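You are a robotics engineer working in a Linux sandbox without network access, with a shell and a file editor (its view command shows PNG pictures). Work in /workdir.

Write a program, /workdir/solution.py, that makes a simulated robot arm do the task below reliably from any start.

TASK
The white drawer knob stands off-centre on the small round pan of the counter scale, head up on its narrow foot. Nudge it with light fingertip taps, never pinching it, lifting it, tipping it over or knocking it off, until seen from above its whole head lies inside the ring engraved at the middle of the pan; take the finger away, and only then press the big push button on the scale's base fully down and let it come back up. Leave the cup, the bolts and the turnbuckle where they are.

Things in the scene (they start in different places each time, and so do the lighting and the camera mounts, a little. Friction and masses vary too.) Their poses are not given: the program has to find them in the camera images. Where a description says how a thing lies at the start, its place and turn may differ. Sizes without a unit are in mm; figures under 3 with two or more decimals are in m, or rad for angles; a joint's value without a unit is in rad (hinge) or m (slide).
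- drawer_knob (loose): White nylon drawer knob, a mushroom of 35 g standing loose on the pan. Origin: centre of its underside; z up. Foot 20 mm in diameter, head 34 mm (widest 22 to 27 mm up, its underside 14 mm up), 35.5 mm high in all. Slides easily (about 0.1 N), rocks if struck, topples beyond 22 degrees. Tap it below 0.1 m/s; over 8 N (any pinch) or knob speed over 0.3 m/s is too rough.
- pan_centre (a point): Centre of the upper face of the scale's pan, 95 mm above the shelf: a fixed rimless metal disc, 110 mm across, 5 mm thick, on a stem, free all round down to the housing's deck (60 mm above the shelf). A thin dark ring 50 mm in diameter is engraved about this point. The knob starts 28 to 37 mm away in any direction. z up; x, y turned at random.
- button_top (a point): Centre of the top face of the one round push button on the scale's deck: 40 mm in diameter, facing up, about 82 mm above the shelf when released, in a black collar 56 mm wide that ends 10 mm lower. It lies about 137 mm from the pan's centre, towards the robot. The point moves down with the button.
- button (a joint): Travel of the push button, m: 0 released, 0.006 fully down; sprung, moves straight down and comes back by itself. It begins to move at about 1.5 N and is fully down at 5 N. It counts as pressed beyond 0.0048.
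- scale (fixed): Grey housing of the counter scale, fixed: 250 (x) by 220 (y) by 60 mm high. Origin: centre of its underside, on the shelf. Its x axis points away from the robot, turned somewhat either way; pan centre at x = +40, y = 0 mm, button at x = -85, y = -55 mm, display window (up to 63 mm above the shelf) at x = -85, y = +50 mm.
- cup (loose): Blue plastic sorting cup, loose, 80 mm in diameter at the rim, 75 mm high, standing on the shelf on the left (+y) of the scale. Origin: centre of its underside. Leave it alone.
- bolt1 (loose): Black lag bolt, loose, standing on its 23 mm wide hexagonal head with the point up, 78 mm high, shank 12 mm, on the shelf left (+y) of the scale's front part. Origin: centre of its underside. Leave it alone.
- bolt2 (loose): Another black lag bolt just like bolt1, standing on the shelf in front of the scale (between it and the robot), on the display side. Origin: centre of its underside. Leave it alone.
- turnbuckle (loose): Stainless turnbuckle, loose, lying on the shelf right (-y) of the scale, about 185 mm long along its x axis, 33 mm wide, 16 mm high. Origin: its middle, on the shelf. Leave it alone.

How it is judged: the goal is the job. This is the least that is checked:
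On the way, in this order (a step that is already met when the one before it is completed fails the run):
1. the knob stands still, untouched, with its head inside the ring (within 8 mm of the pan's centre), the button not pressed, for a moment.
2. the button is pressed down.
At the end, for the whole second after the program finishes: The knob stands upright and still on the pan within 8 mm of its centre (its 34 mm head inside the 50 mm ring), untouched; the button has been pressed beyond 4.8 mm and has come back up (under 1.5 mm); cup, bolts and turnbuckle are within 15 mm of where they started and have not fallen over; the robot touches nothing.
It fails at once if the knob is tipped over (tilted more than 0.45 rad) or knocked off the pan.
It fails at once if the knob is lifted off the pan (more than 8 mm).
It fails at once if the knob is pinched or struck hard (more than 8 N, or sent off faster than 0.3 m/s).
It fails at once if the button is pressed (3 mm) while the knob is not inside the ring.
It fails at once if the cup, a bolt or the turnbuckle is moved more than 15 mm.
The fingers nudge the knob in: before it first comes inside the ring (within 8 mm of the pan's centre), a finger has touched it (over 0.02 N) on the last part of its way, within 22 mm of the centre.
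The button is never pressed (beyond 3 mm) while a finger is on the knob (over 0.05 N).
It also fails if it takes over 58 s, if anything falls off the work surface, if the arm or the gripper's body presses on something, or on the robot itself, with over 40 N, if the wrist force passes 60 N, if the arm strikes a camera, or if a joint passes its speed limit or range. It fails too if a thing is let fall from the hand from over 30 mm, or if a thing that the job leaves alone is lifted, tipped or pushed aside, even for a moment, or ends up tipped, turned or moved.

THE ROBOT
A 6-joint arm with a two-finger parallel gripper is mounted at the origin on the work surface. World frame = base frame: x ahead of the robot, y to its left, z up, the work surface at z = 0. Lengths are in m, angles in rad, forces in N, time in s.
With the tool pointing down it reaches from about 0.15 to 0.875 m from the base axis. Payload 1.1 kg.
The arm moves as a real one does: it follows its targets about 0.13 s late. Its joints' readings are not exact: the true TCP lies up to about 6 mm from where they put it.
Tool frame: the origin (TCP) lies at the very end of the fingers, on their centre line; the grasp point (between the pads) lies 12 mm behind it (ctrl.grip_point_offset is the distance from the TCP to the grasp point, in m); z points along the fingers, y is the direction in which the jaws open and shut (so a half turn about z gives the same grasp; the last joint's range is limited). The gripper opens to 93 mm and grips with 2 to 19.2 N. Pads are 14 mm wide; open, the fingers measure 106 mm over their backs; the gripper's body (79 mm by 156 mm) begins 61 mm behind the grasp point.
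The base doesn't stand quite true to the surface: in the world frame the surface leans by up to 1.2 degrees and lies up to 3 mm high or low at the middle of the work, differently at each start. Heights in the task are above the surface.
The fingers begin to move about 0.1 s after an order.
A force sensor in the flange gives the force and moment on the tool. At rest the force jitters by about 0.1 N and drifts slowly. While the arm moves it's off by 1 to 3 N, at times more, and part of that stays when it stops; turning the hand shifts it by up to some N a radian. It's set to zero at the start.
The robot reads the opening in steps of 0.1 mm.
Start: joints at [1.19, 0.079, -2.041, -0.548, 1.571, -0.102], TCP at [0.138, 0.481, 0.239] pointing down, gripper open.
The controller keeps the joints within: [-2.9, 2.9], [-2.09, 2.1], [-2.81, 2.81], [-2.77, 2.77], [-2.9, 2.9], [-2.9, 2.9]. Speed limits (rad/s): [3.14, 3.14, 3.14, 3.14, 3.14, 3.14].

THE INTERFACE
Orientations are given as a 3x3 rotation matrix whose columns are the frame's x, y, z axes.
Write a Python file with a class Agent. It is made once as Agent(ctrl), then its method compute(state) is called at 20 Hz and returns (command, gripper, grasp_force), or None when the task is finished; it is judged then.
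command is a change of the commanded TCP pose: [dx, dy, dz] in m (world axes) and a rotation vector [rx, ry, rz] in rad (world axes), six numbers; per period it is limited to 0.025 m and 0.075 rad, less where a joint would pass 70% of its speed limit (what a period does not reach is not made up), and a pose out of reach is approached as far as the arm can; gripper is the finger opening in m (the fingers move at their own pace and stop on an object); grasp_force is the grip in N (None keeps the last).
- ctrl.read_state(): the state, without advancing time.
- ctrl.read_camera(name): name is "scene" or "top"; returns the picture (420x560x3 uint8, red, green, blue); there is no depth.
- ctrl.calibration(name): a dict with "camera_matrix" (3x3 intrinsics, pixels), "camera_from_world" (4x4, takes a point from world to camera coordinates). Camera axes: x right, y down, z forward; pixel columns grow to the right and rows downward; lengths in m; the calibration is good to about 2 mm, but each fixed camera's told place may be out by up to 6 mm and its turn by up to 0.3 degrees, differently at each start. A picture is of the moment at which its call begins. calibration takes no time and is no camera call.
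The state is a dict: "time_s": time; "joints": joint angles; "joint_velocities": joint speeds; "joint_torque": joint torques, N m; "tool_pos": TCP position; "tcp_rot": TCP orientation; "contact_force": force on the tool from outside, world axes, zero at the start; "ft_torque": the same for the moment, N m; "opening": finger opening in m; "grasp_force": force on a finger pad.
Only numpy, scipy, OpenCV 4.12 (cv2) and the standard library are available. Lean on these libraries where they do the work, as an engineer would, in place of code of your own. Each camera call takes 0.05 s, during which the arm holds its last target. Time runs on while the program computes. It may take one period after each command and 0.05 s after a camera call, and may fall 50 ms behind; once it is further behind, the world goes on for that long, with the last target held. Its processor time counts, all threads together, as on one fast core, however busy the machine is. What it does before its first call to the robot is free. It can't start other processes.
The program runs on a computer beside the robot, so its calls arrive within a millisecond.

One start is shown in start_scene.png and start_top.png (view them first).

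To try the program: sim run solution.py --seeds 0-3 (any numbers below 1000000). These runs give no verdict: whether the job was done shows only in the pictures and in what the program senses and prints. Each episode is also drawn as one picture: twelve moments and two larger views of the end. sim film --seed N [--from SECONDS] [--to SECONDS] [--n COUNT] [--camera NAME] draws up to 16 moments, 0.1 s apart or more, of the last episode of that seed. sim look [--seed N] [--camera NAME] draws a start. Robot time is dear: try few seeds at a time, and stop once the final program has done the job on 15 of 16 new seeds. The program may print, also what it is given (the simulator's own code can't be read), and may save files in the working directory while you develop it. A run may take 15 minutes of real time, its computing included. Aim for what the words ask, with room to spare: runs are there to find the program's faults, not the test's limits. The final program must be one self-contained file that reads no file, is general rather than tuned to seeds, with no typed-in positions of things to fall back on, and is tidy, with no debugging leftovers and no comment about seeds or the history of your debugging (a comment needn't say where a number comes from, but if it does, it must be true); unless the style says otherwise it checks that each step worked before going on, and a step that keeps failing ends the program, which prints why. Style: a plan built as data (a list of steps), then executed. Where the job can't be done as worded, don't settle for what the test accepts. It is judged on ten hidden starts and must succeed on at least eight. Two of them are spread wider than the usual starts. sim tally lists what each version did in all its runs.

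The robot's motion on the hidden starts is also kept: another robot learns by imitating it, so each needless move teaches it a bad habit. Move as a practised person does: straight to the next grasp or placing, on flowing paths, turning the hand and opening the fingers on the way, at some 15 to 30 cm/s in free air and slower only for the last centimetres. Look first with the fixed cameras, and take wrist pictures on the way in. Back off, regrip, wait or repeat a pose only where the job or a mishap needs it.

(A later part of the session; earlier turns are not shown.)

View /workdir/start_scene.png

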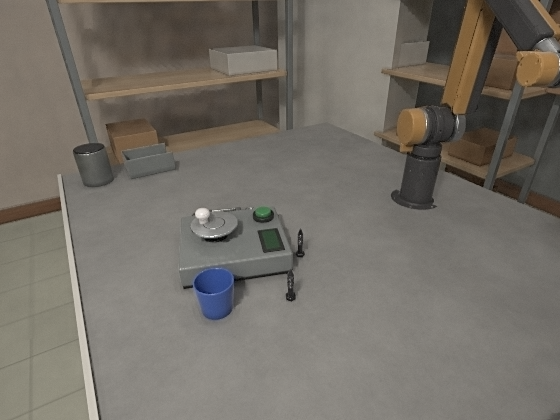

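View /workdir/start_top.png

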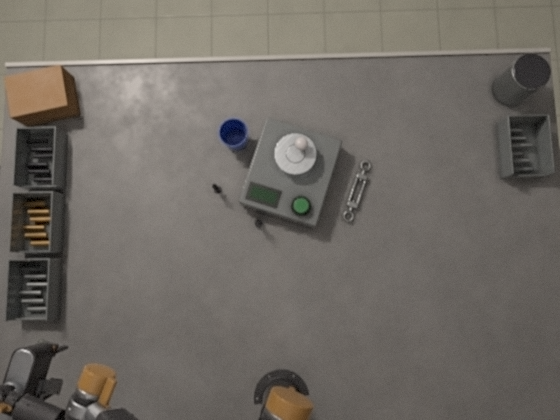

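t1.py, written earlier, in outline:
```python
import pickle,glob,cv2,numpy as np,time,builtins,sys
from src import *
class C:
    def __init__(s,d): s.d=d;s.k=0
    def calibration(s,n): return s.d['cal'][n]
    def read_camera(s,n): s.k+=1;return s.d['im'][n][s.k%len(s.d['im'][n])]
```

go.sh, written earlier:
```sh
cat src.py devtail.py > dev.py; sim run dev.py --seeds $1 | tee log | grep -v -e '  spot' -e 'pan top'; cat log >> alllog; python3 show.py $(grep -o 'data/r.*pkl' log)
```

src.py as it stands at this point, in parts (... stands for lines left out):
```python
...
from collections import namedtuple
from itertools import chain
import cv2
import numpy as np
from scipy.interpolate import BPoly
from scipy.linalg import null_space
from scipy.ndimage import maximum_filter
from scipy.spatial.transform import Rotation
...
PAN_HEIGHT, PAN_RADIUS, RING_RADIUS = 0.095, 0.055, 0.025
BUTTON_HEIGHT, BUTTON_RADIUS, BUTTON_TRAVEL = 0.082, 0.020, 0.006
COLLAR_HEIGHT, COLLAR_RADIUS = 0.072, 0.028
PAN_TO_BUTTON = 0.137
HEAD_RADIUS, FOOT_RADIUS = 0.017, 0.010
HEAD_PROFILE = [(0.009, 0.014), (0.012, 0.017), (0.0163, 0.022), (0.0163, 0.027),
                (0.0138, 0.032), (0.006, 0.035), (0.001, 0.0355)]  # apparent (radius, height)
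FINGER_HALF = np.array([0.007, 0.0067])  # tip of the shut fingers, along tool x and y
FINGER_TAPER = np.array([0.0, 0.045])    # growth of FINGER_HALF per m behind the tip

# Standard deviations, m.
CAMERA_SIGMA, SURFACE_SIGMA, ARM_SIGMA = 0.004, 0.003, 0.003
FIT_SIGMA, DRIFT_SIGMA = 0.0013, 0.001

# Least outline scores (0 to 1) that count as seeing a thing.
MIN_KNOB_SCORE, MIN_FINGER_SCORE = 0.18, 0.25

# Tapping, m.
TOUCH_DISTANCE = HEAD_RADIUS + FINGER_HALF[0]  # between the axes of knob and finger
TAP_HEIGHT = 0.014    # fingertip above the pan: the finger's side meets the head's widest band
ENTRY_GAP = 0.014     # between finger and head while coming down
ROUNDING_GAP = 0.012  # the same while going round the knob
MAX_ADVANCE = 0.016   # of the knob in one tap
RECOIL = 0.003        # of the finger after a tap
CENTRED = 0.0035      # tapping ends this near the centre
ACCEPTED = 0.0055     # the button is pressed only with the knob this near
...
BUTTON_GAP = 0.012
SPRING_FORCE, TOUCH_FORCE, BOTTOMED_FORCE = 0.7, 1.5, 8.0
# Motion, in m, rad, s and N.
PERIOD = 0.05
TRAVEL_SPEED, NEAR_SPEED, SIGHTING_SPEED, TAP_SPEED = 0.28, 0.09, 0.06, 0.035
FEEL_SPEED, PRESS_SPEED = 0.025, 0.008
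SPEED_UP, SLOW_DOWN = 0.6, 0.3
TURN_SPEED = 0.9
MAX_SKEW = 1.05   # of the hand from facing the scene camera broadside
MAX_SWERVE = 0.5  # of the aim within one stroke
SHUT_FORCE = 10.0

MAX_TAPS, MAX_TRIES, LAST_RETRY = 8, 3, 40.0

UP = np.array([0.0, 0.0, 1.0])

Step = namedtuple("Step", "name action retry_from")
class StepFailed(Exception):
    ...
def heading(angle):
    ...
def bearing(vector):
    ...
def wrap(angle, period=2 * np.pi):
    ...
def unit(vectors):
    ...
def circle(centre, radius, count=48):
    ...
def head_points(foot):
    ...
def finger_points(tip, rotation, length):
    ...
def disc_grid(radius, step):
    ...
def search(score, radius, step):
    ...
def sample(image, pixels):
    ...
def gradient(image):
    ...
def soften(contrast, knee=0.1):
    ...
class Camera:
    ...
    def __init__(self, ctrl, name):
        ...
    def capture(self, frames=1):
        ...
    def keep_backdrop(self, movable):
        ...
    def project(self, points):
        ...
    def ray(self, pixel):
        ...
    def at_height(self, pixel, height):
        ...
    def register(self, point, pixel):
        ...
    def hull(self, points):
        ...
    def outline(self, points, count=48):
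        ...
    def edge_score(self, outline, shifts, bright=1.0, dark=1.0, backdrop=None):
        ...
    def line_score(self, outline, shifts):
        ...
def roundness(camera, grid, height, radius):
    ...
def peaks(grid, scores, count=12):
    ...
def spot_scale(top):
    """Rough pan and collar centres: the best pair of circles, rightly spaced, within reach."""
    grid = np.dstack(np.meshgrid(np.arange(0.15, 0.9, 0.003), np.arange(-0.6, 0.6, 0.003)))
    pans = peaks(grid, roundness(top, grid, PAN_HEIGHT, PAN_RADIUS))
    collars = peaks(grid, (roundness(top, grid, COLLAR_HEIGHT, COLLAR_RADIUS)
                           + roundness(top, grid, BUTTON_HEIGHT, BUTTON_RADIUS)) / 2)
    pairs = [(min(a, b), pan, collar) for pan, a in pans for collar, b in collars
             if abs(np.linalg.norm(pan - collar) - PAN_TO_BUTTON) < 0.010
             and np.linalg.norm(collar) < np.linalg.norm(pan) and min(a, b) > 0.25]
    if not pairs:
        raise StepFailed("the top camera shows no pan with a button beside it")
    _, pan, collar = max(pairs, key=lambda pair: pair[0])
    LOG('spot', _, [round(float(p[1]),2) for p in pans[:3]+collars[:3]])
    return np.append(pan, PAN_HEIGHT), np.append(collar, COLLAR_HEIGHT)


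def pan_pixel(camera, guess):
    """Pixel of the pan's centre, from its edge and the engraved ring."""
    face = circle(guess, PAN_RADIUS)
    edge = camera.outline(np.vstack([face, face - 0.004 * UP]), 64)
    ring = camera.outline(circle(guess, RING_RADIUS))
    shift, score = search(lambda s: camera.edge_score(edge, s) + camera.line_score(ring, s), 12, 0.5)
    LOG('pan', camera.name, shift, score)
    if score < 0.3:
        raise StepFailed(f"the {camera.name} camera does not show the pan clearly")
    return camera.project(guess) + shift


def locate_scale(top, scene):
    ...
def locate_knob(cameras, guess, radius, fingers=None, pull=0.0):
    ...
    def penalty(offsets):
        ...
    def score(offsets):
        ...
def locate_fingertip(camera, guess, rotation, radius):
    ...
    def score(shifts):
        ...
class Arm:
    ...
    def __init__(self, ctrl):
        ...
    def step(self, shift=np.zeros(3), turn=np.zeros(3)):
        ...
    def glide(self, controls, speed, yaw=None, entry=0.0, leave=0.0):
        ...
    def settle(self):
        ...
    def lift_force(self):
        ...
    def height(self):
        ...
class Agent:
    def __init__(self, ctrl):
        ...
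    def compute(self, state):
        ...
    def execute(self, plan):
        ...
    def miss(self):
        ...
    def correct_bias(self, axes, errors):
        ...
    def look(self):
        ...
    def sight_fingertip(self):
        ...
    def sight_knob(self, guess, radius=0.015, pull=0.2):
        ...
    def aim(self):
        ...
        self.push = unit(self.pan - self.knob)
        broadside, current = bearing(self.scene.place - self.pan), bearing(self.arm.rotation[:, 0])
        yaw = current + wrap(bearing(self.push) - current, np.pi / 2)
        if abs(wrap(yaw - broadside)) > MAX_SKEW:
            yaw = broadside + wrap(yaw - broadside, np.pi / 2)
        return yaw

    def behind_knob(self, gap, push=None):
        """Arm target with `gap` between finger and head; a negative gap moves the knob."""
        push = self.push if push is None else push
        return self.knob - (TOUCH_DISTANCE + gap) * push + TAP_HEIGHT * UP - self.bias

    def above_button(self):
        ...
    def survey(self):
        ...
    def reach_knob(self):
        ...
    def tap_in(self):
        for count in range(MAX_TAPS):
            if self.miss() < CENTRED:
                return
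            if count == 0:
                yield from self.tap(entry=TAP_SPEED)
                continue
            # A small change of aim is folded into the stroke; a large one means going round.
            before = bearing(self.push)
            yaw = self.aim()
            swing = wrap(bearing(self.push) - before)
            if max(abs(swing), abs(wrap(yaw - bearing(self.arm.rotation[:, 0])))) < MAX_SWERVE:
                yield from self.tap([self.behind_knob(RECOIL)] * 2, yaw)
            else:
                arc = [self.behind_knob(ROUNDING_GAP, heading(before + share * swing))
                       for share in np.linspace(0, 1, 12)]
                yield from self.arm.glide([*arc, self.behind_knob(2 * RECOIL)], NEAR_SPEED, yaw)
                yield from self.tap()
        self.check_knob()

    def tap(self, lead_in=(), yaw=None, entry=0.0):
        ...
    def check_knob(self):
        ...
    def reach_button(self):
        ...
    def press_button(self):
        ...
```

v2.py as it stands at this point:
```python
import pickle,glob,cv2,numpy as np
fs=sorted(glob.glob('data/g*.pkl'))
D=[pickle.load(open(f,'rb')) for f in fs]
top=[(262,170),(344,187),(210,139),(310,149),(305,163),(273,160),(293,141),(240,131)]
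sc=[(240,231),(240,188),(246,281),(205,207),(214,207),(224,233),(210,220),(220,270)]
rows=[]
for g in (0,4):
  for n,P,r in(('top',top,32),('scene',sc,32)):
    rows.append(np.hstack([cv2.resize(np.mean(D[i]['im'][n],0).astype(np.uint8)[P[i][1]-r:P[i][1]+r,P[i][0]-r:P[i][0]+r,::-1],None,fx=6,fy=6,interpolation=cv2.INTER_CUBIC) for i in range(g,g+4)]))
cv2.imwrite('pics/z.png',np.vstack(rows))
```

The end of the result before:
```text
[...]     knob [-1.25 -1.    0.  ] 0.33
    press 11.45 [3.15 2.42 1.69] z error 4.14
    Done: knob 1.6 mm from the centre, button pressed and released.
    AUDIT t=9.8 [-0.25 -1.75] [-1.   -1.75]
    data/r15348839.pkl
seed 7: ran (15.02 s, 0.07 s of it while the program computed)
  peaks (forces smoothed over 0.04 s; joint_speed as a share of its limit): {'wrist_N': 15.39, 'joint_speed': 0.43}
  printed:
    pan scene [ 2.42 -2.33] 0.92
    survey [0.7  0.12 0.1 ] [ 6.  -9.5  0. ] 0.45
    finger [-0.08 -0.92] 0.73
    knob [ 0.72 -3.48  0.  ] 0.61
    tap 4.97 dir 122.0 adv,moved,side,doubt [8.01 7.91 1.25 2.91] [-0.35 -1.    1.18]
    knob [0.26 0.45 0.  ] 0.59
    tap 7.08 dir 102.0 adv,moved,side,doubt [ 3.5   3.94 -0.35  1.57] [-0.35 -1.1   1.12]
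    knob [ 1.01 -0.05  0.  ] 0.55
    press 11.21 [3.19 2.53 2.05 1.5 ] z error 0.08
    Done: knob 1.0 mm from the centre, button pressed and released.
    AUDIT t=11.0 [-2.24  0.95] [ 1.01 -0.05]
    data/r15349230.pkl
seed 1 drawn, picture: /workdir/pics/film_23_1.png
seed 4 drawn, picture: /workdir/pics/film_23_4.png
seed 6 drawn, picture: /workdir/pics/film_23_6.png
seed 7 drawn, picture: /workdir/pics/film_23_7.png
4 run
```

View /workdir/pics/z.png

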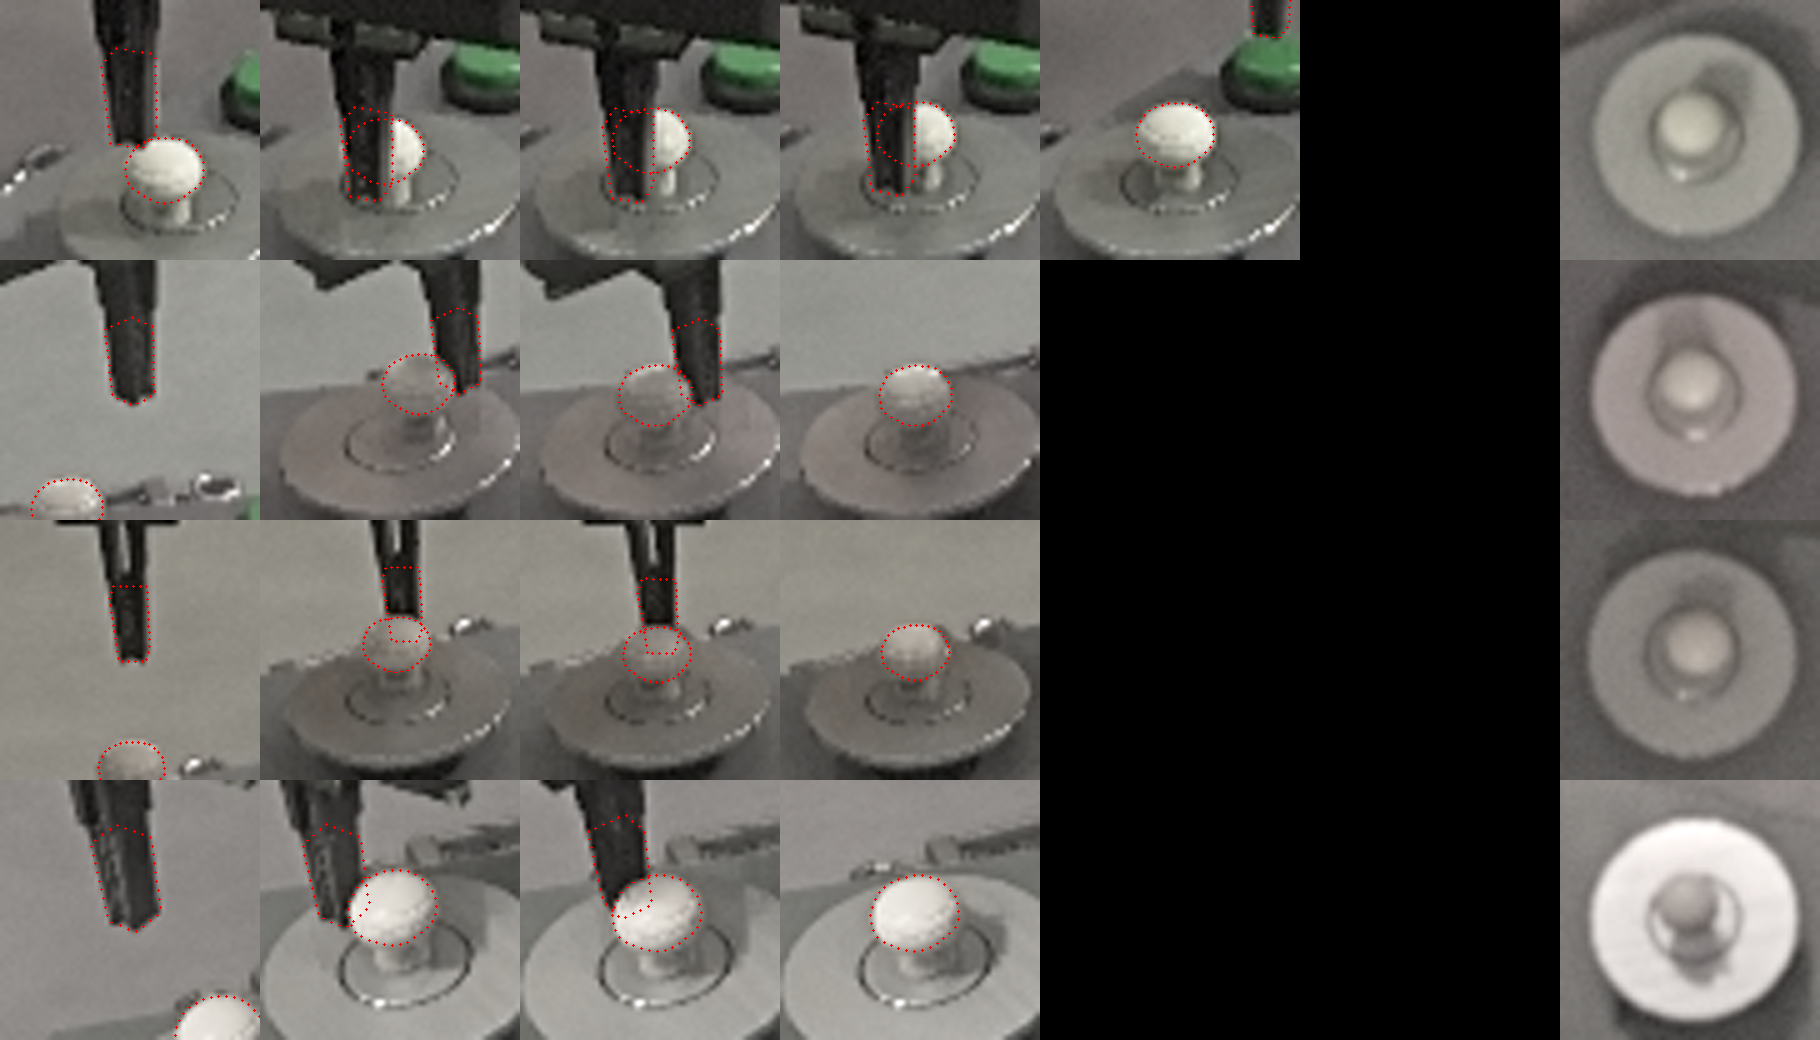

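```bash
cd /workdir; python3 - <<'E'
s=open('src.py').read()
def rep(a,b):
    global s
    assert s.count(a)==1,(s.count(a),a); s=s.replace(a,b)
i=s.index("    def aim(");j=s.index("    def behind_knob")
s=s[:i]+'''    def aim(self, current=None):
        """Aim from the knob at the pan's centre; return a yaw that pushes with a flat side.

        Of the four such yaws, keep to the one near the `current` yaw where the view allows;
        otherwise take the one that best keeps the hand's body out of the camera's way.
        """
        self.push = unit(self.pan - self.knob)
        broadside = bearing(self.scene.place - self.pan)
        if current is not None:
            skew = wrap(current + wrap(bearing(self.push) - current, np.pi / 2) - broadside)
            if abs(skew) < MAX_SKEW + MAX_SLANT:
                return broadside + np.clip(skew, -MAX_SKEW, MAX_SKEW)
        return broadside + wrap(bearing(self.push) - broadside, np.pi / 2)

'''+s[j:]
rep("""            before = bearing(self.push)
            yaw = self.aim()""","""            before, current = bearing(self.push), bearing(self.arm.rotation[:, 0])
            yaw = self.aim(current)""")
rep("abs(wrap(yaw - bearing(self.arm.rotation[:, 0])))","abs(wrap(yaw - current))")
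rep("MAX_SWERVE = 0.5 ","MAX_SLANT = 0.3   # of the finger's side against the direction of the stroke\nMAX_SWERVE = 0.5 ")
rep("MIN_KNOB_SCORE, MIN_FINGER_SCORE = 0.18, 0.25","MIN_ROUNDNESS, MIN_PAN_SCORE, MIN_KNOB_SCORE, MIN_FINGER_SCORE = 0.25, 0.3, 0.18, 0.25")
rep("min(a, b) > 0.25","min(a, b) > MIN_ROUNDNESS");rep("score < 0.3:","score < MIN_PAN_SCORE:");rep("scores (0 to 1) that","scores that")
open('src.py','w').write(s)
E
grep -v -E '^\s*(LOG|SNAP)\(' src.py > solution.py; sim run solution.py --seeds 100-105 | tee logA
cat > ends.py <<'E'
import sys,cv2,numpy as np
O=[]
for f in sys.argv[1:]:
    im=cv2.imread(f)[675:,600:];h=cv2.cvtColor(im,cv2.COLOR_BGR2HSV)
    y,x=np.nonzero(cv2.inRange(h,(50,110,90),(75,255,255)));x,y=int(np.median(x)),int(np.median(y))
    O.append(cv2.resize(cv2.getRectSubPix(im,(180,180),(x-20,y+30)),None,fx=3,fy=3,interpolation=cv2.INTER_CUBIC))
O+=[O[0]*0]*(-len(O)%3)
cv2.imwrite('pics/z.png',np.vstack([np.hstack(O[i:i+3]) for i in range(0,len(O),3)]))
E
python3 ends.py $(grep -o '/workdir/pics/.*png' logA)
```

View /workdir/pics/z.png

```text
seed 100: ran (11.13 s, 0.08 s of it while the program computed)
  peaks (forces smoothed over 0.04 s; joint_speed as a share of its limit): {'wrist_N': 15.29, 'joint_speed': 0.22}
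  printed:
    Done: knob 1.6 mm from the centre, button pressed and released.
seed 101: ran (10.98 s, 0.08 s of it while the program computed)
  peaks (forces smoothed over 0.04 s; joint_speed as a share of its limit): {'wrist_N': 15.92, 'joint_speed': 0.31}
  printed:
    Done: knob 3.6 mm from the centre, button pressed and released.
seed 102: ran (53.43 s, 0.07 s of it while the program computed)
  peaks (forces smoothed over 0.04 s; joint_speed as a share of its limit): {'wrist_N': 1.07, 'joint_speed': 0.41}
  printed:
    Retrying after 'tap the knob in': the knob is 6 mm off centre.
    Retrying after 'reach the button': the knob is 7 mm off centre.
    Giving up at 'reach the button': the knob is 7 mm off centre.
seed 103: ran (12.23 s, 0.08 s of it while the program computed)
  peaks (forces smoothed over 0.04 s; joint_speed as a share of its limit): {'wrist_N': 16.63, 'joint_speed': 0.27}
  printed:
    Done: knob 1.3 mm from the centre, button pressed and released.
seed 104: ran (11.75 s, 0.05 s of it while the program computed)
  peaks (forces smoothed over 0.04 s; joint_speed as a share of its limit): {'wrist_N': 17.52, 'joint_speed': 0.28}
  printed:
    Done: knob 1.0 mm from the centre, button pressed and released.
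seed 105: ran (13.76 s, 0.06 s of it while the program computed)
  peaks (forces smoothed over 0.04 s; joint_speed as a share of its limit): {'wrist_N': 16.55, 'joint_speed': 0.25}
  printed:
    Done: knob 2.6 mm from the centre, button pressed and released.
seed 100 drawn, picture: /workdir/pics/film_29_100.png
seed 101 drawn, picture: /workdir/pics/film_29_101.png
seed 102 drawn, picture: /workdir/pics/film_29_102.png
seed 103 drawn, picture: /workdir/pics/film_29_103.png
seed 104 drawn, picture: /workdir/pics/film_29_104.png
seed 105 drawn, picture: /workdir/pics/film_29_105.png
6 run
numpy/_core/fromnumeric.py:3860: RuntimeWarning: Mean of empty slice.
  return _methods._mean(a, axis=axis, dtype=dtype,
numpy/_core/_methods.py:144: RuntimeWarning: invalid value encountered in scalar divide
  ret = ret.dtype.type(ret / rcount)
Traceback (most recent call last):
  File "/workdir/ends.py", line 5, in <module>
    y,x=np.nonzero(cv2.inRange(h,(50,110,90),(75,255,255)));x,y=int(np.median(x)),int(np.median(y))
                                                                ~~~^^^^^^^^^^^^^^
ValueError: cannot convert float NaN to integer
```

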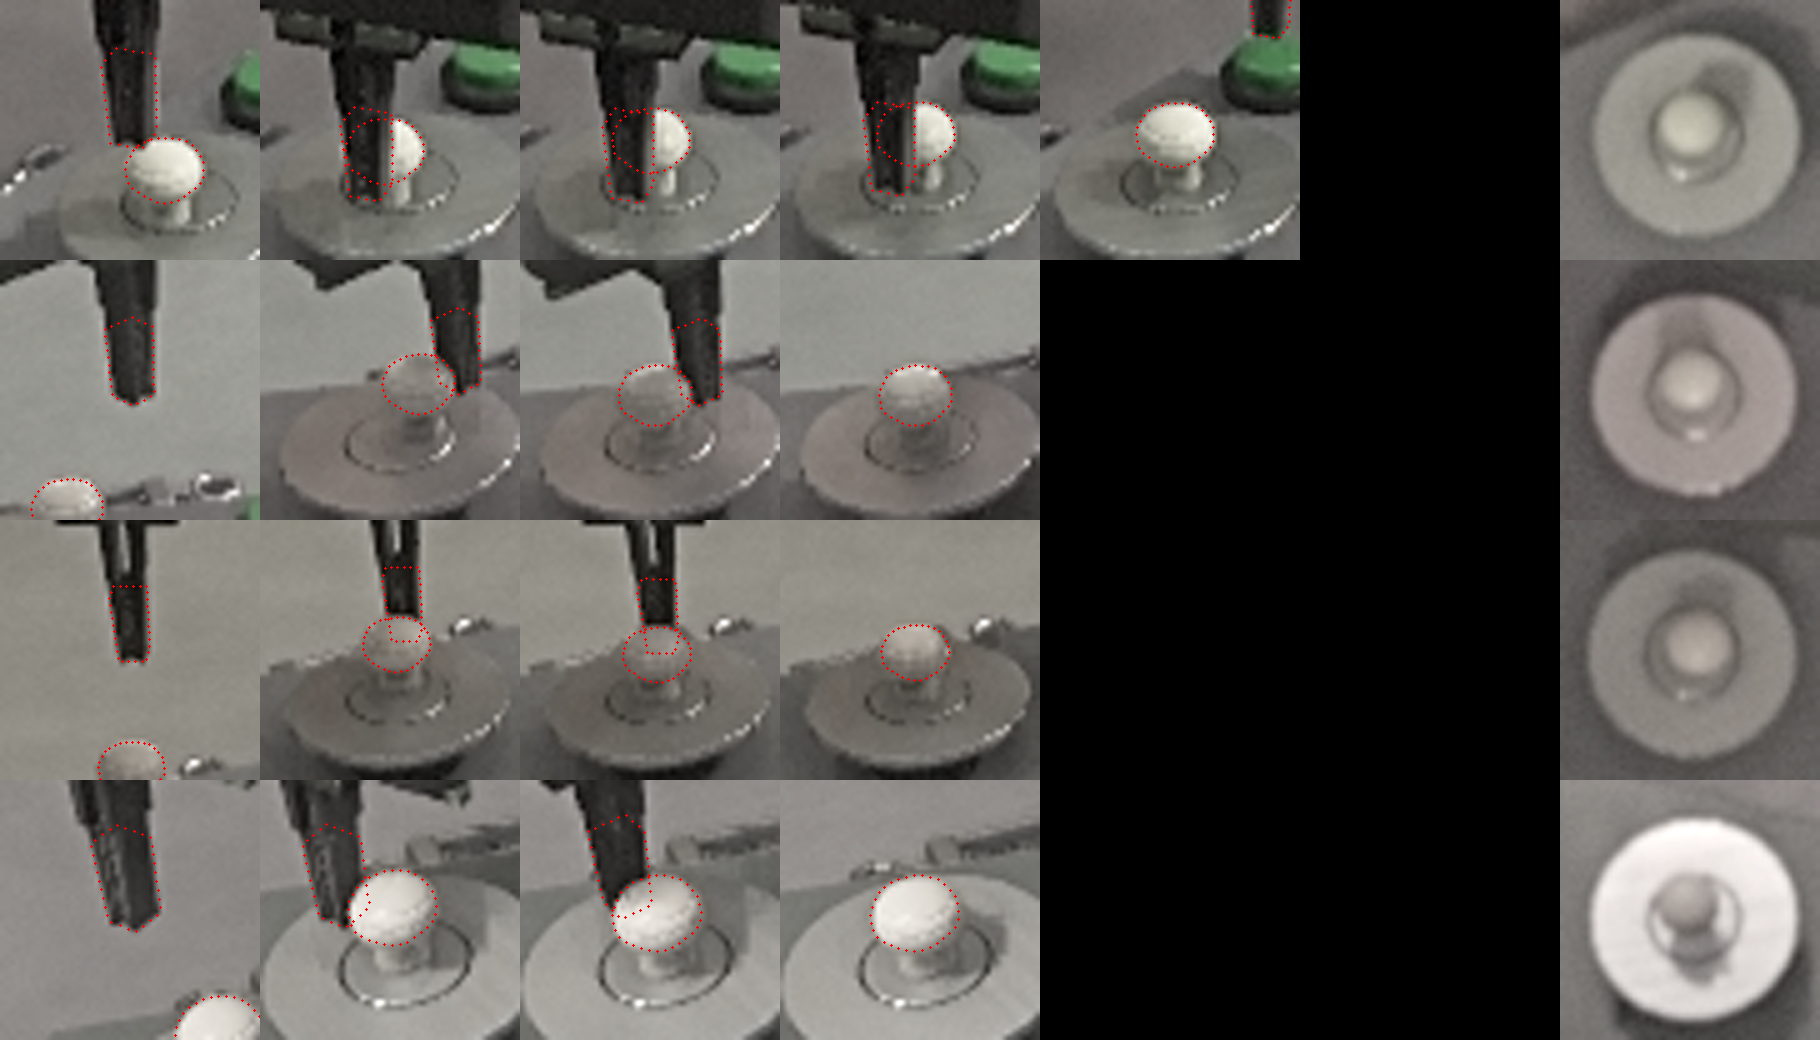

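```bash
cd /workdir; cp devtail.py devtail0.py; echo "MAX_TRIES=1" >> devtail.py; sh go.sh 102,105; cp devtail0.py devtail.py
```

View /workdir/pics/z.png

View /workdir/pics/film_29_102.png

```text
seed 102: ran (13.11 s, 0.06 s of it while the program computed)
  peaks (forces smoothed over 0.04 s; joint_speed as a share of its limit): {'wrist_N': 1.07, 'joint_speed': 0.41}
  printed:
    pan scene [ 1.92 -1.75] 0.77
    survey [0.59 0.13 0.1 ] [ 3.5 17.5  0. ] 0.26
    finger [-0.17 -0.83] 0.74
    knob [-3.   10.25  0.  ] 0.31
    tap 4.41 dir -101.0 adv,moved,side,doubt [ 8.92  8.38 -4.95  3.43] [-0.27 -1.05  0.97]
    knob [4.25 7.5  0.  ] 0.36
    tap 5.66 dir -74.0 adv,moved,side,doubt [10.68  4.68  6.19  1.21] [-0.05 -0.6   1.29]
    knob [ 2.73 -0.09  0.  ] 0.25
    tap 7.41 dir -120.0 adv,moved,side,doubt [8.15 7.35 2.42 1.53] [-1.52  2.67  1.99]
    knob [3.73 4.41 0.  ] 0.36
    Giving up at 'reach the button': the knob is 6 mm off centre.
    AUDIT t=9.2 [-0.02  1.91] [3.73 4.41]
    data/r15608394.pkl
seed 105: ran (14.35 s, 0.05 s of it while the program computed)
  peaks (forces smoothed over 0.04 s; joint_speed as a share of its limit): {'wrist_N': 15.7, 'joint_speed': 0.26}
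  printed:
    pan scene [ 1.92 -5.75] 0.58
    survey [ 0.62 -0.03  0.1 ] [18.5 15.   0. ] 0.43
    finger [-1.17 -1.58] 0.69
    knob [15.75 14.5   0.  ] 0.38
    tap 5.05 dir -141.0 adv,moved,side,doubt [11.91  2.45 -1.34  3.37] [ 1.31 -2.55  2.59]
    knob [10.38  9.    0.  ] 0.45
    tap 6.0 dir -137.0 adv,moved,side,doubt [10.7   7.68  0.41  1.27] [4.76 6.4  7.52]
    knob [ 0.5 -3.   0. ] 0.36
    tap 6.95 dir -139.0 adv,moved,side,doubt [13.73 15.32  2.59  1.  ] [5.63 8.17 8.21]
    knob [ 1.5 -2.5  0. ] 0.61
    press 8.66 [2.96 2.27 2.35] z error 3.69
    Done: knob 2.9 mm from the centre, button pressed and released.
    AUDIT t=10.7 [3.5 0. ] [ 1.5 -2.5]
    data/r15610322.pkl
seed 102 drawn, picture: /workdir/pics/film_31_102.png
seed 105 drawn, picture: /workdir/pics/film_31_105.png
2 run
```

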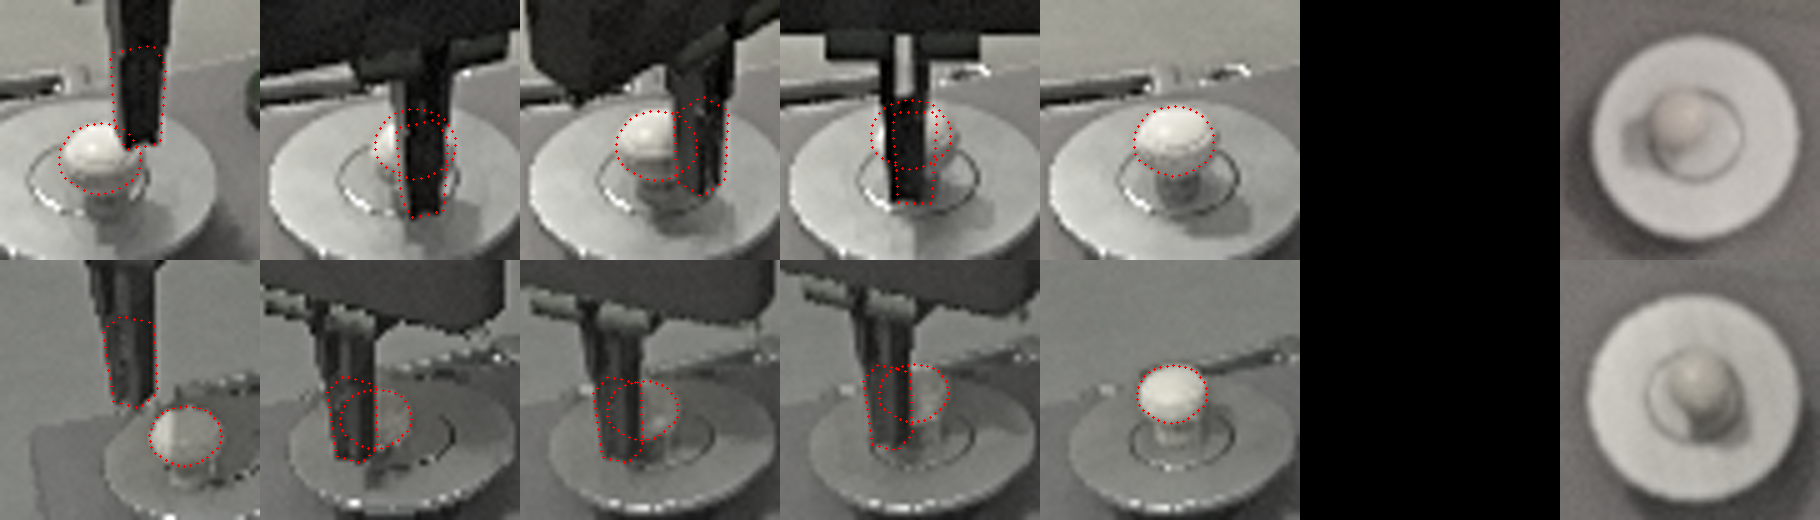

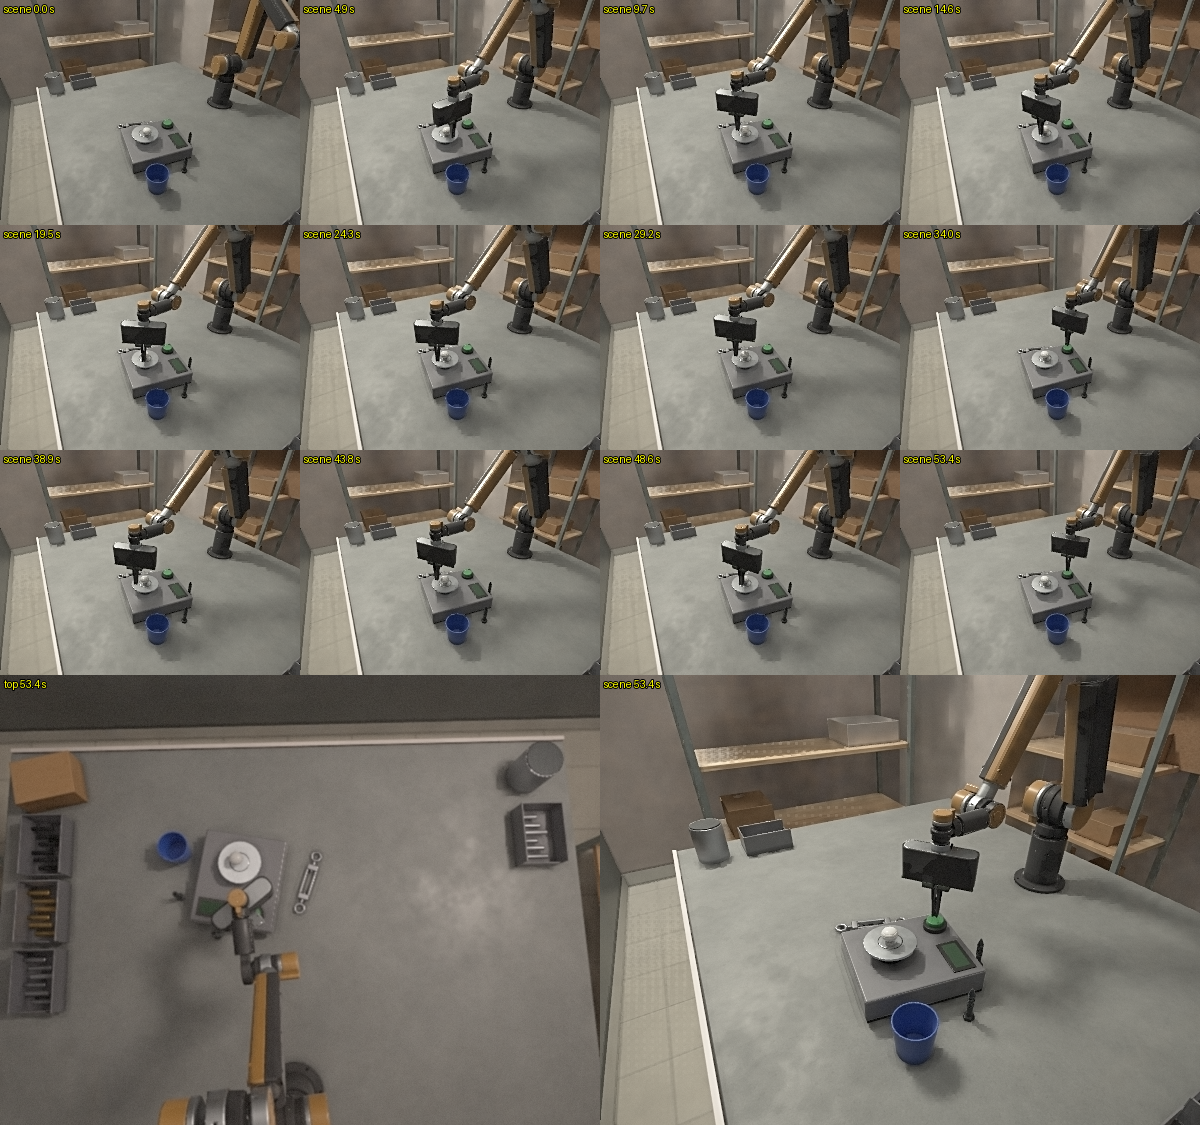

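```bash
cd /workdir; cat > t7.py <<'E'
from t1 import *
rows=[]
for f in ['r15608394','r15610322','r15348247','r15348839','r15349230','r15348828']:
    R=pickle.load(open(f'data/{f}.pkl','rb'));c=C(R);M={n:Camera(c,n) for n in R['cal']}
    for n in M:M[n].place=R['place'][n]
    o=[]
    for i in(0,-2,-7,-6):
        n,st,im=R['pics'][i];l=np.log(cv2.GaussianBlur(im.astype(np.float32),(0,0),.6)+20);ch=l-l.mean(2,keepdims=True)
        u,v=M[n].project(R['pan']).astype(int);ch-=np.median(ch[v-12:v+12,u-18:u+18],(0,1))
        o+=[crop(x,M[n],R['pan']+.015*UP,[],r=19,z=6) for x in(im,np.clip(128+ch*2500,0,255).astype(np.uint8))]
    rows.append(np.hstack(o))
cv2.imwrite('pics/z.png',np.vstack(rows))
O=[cv2.imread(f'pics/film_29_{s}.png')[675:,:600][30:330,150:450] for s in range(100,106)]
cv2.imwrite('pics/z2.png',np.hstack(O))
E
python3 t7.py
```

View /workdir/pics/z.png

View /workdir/pics/z2.png

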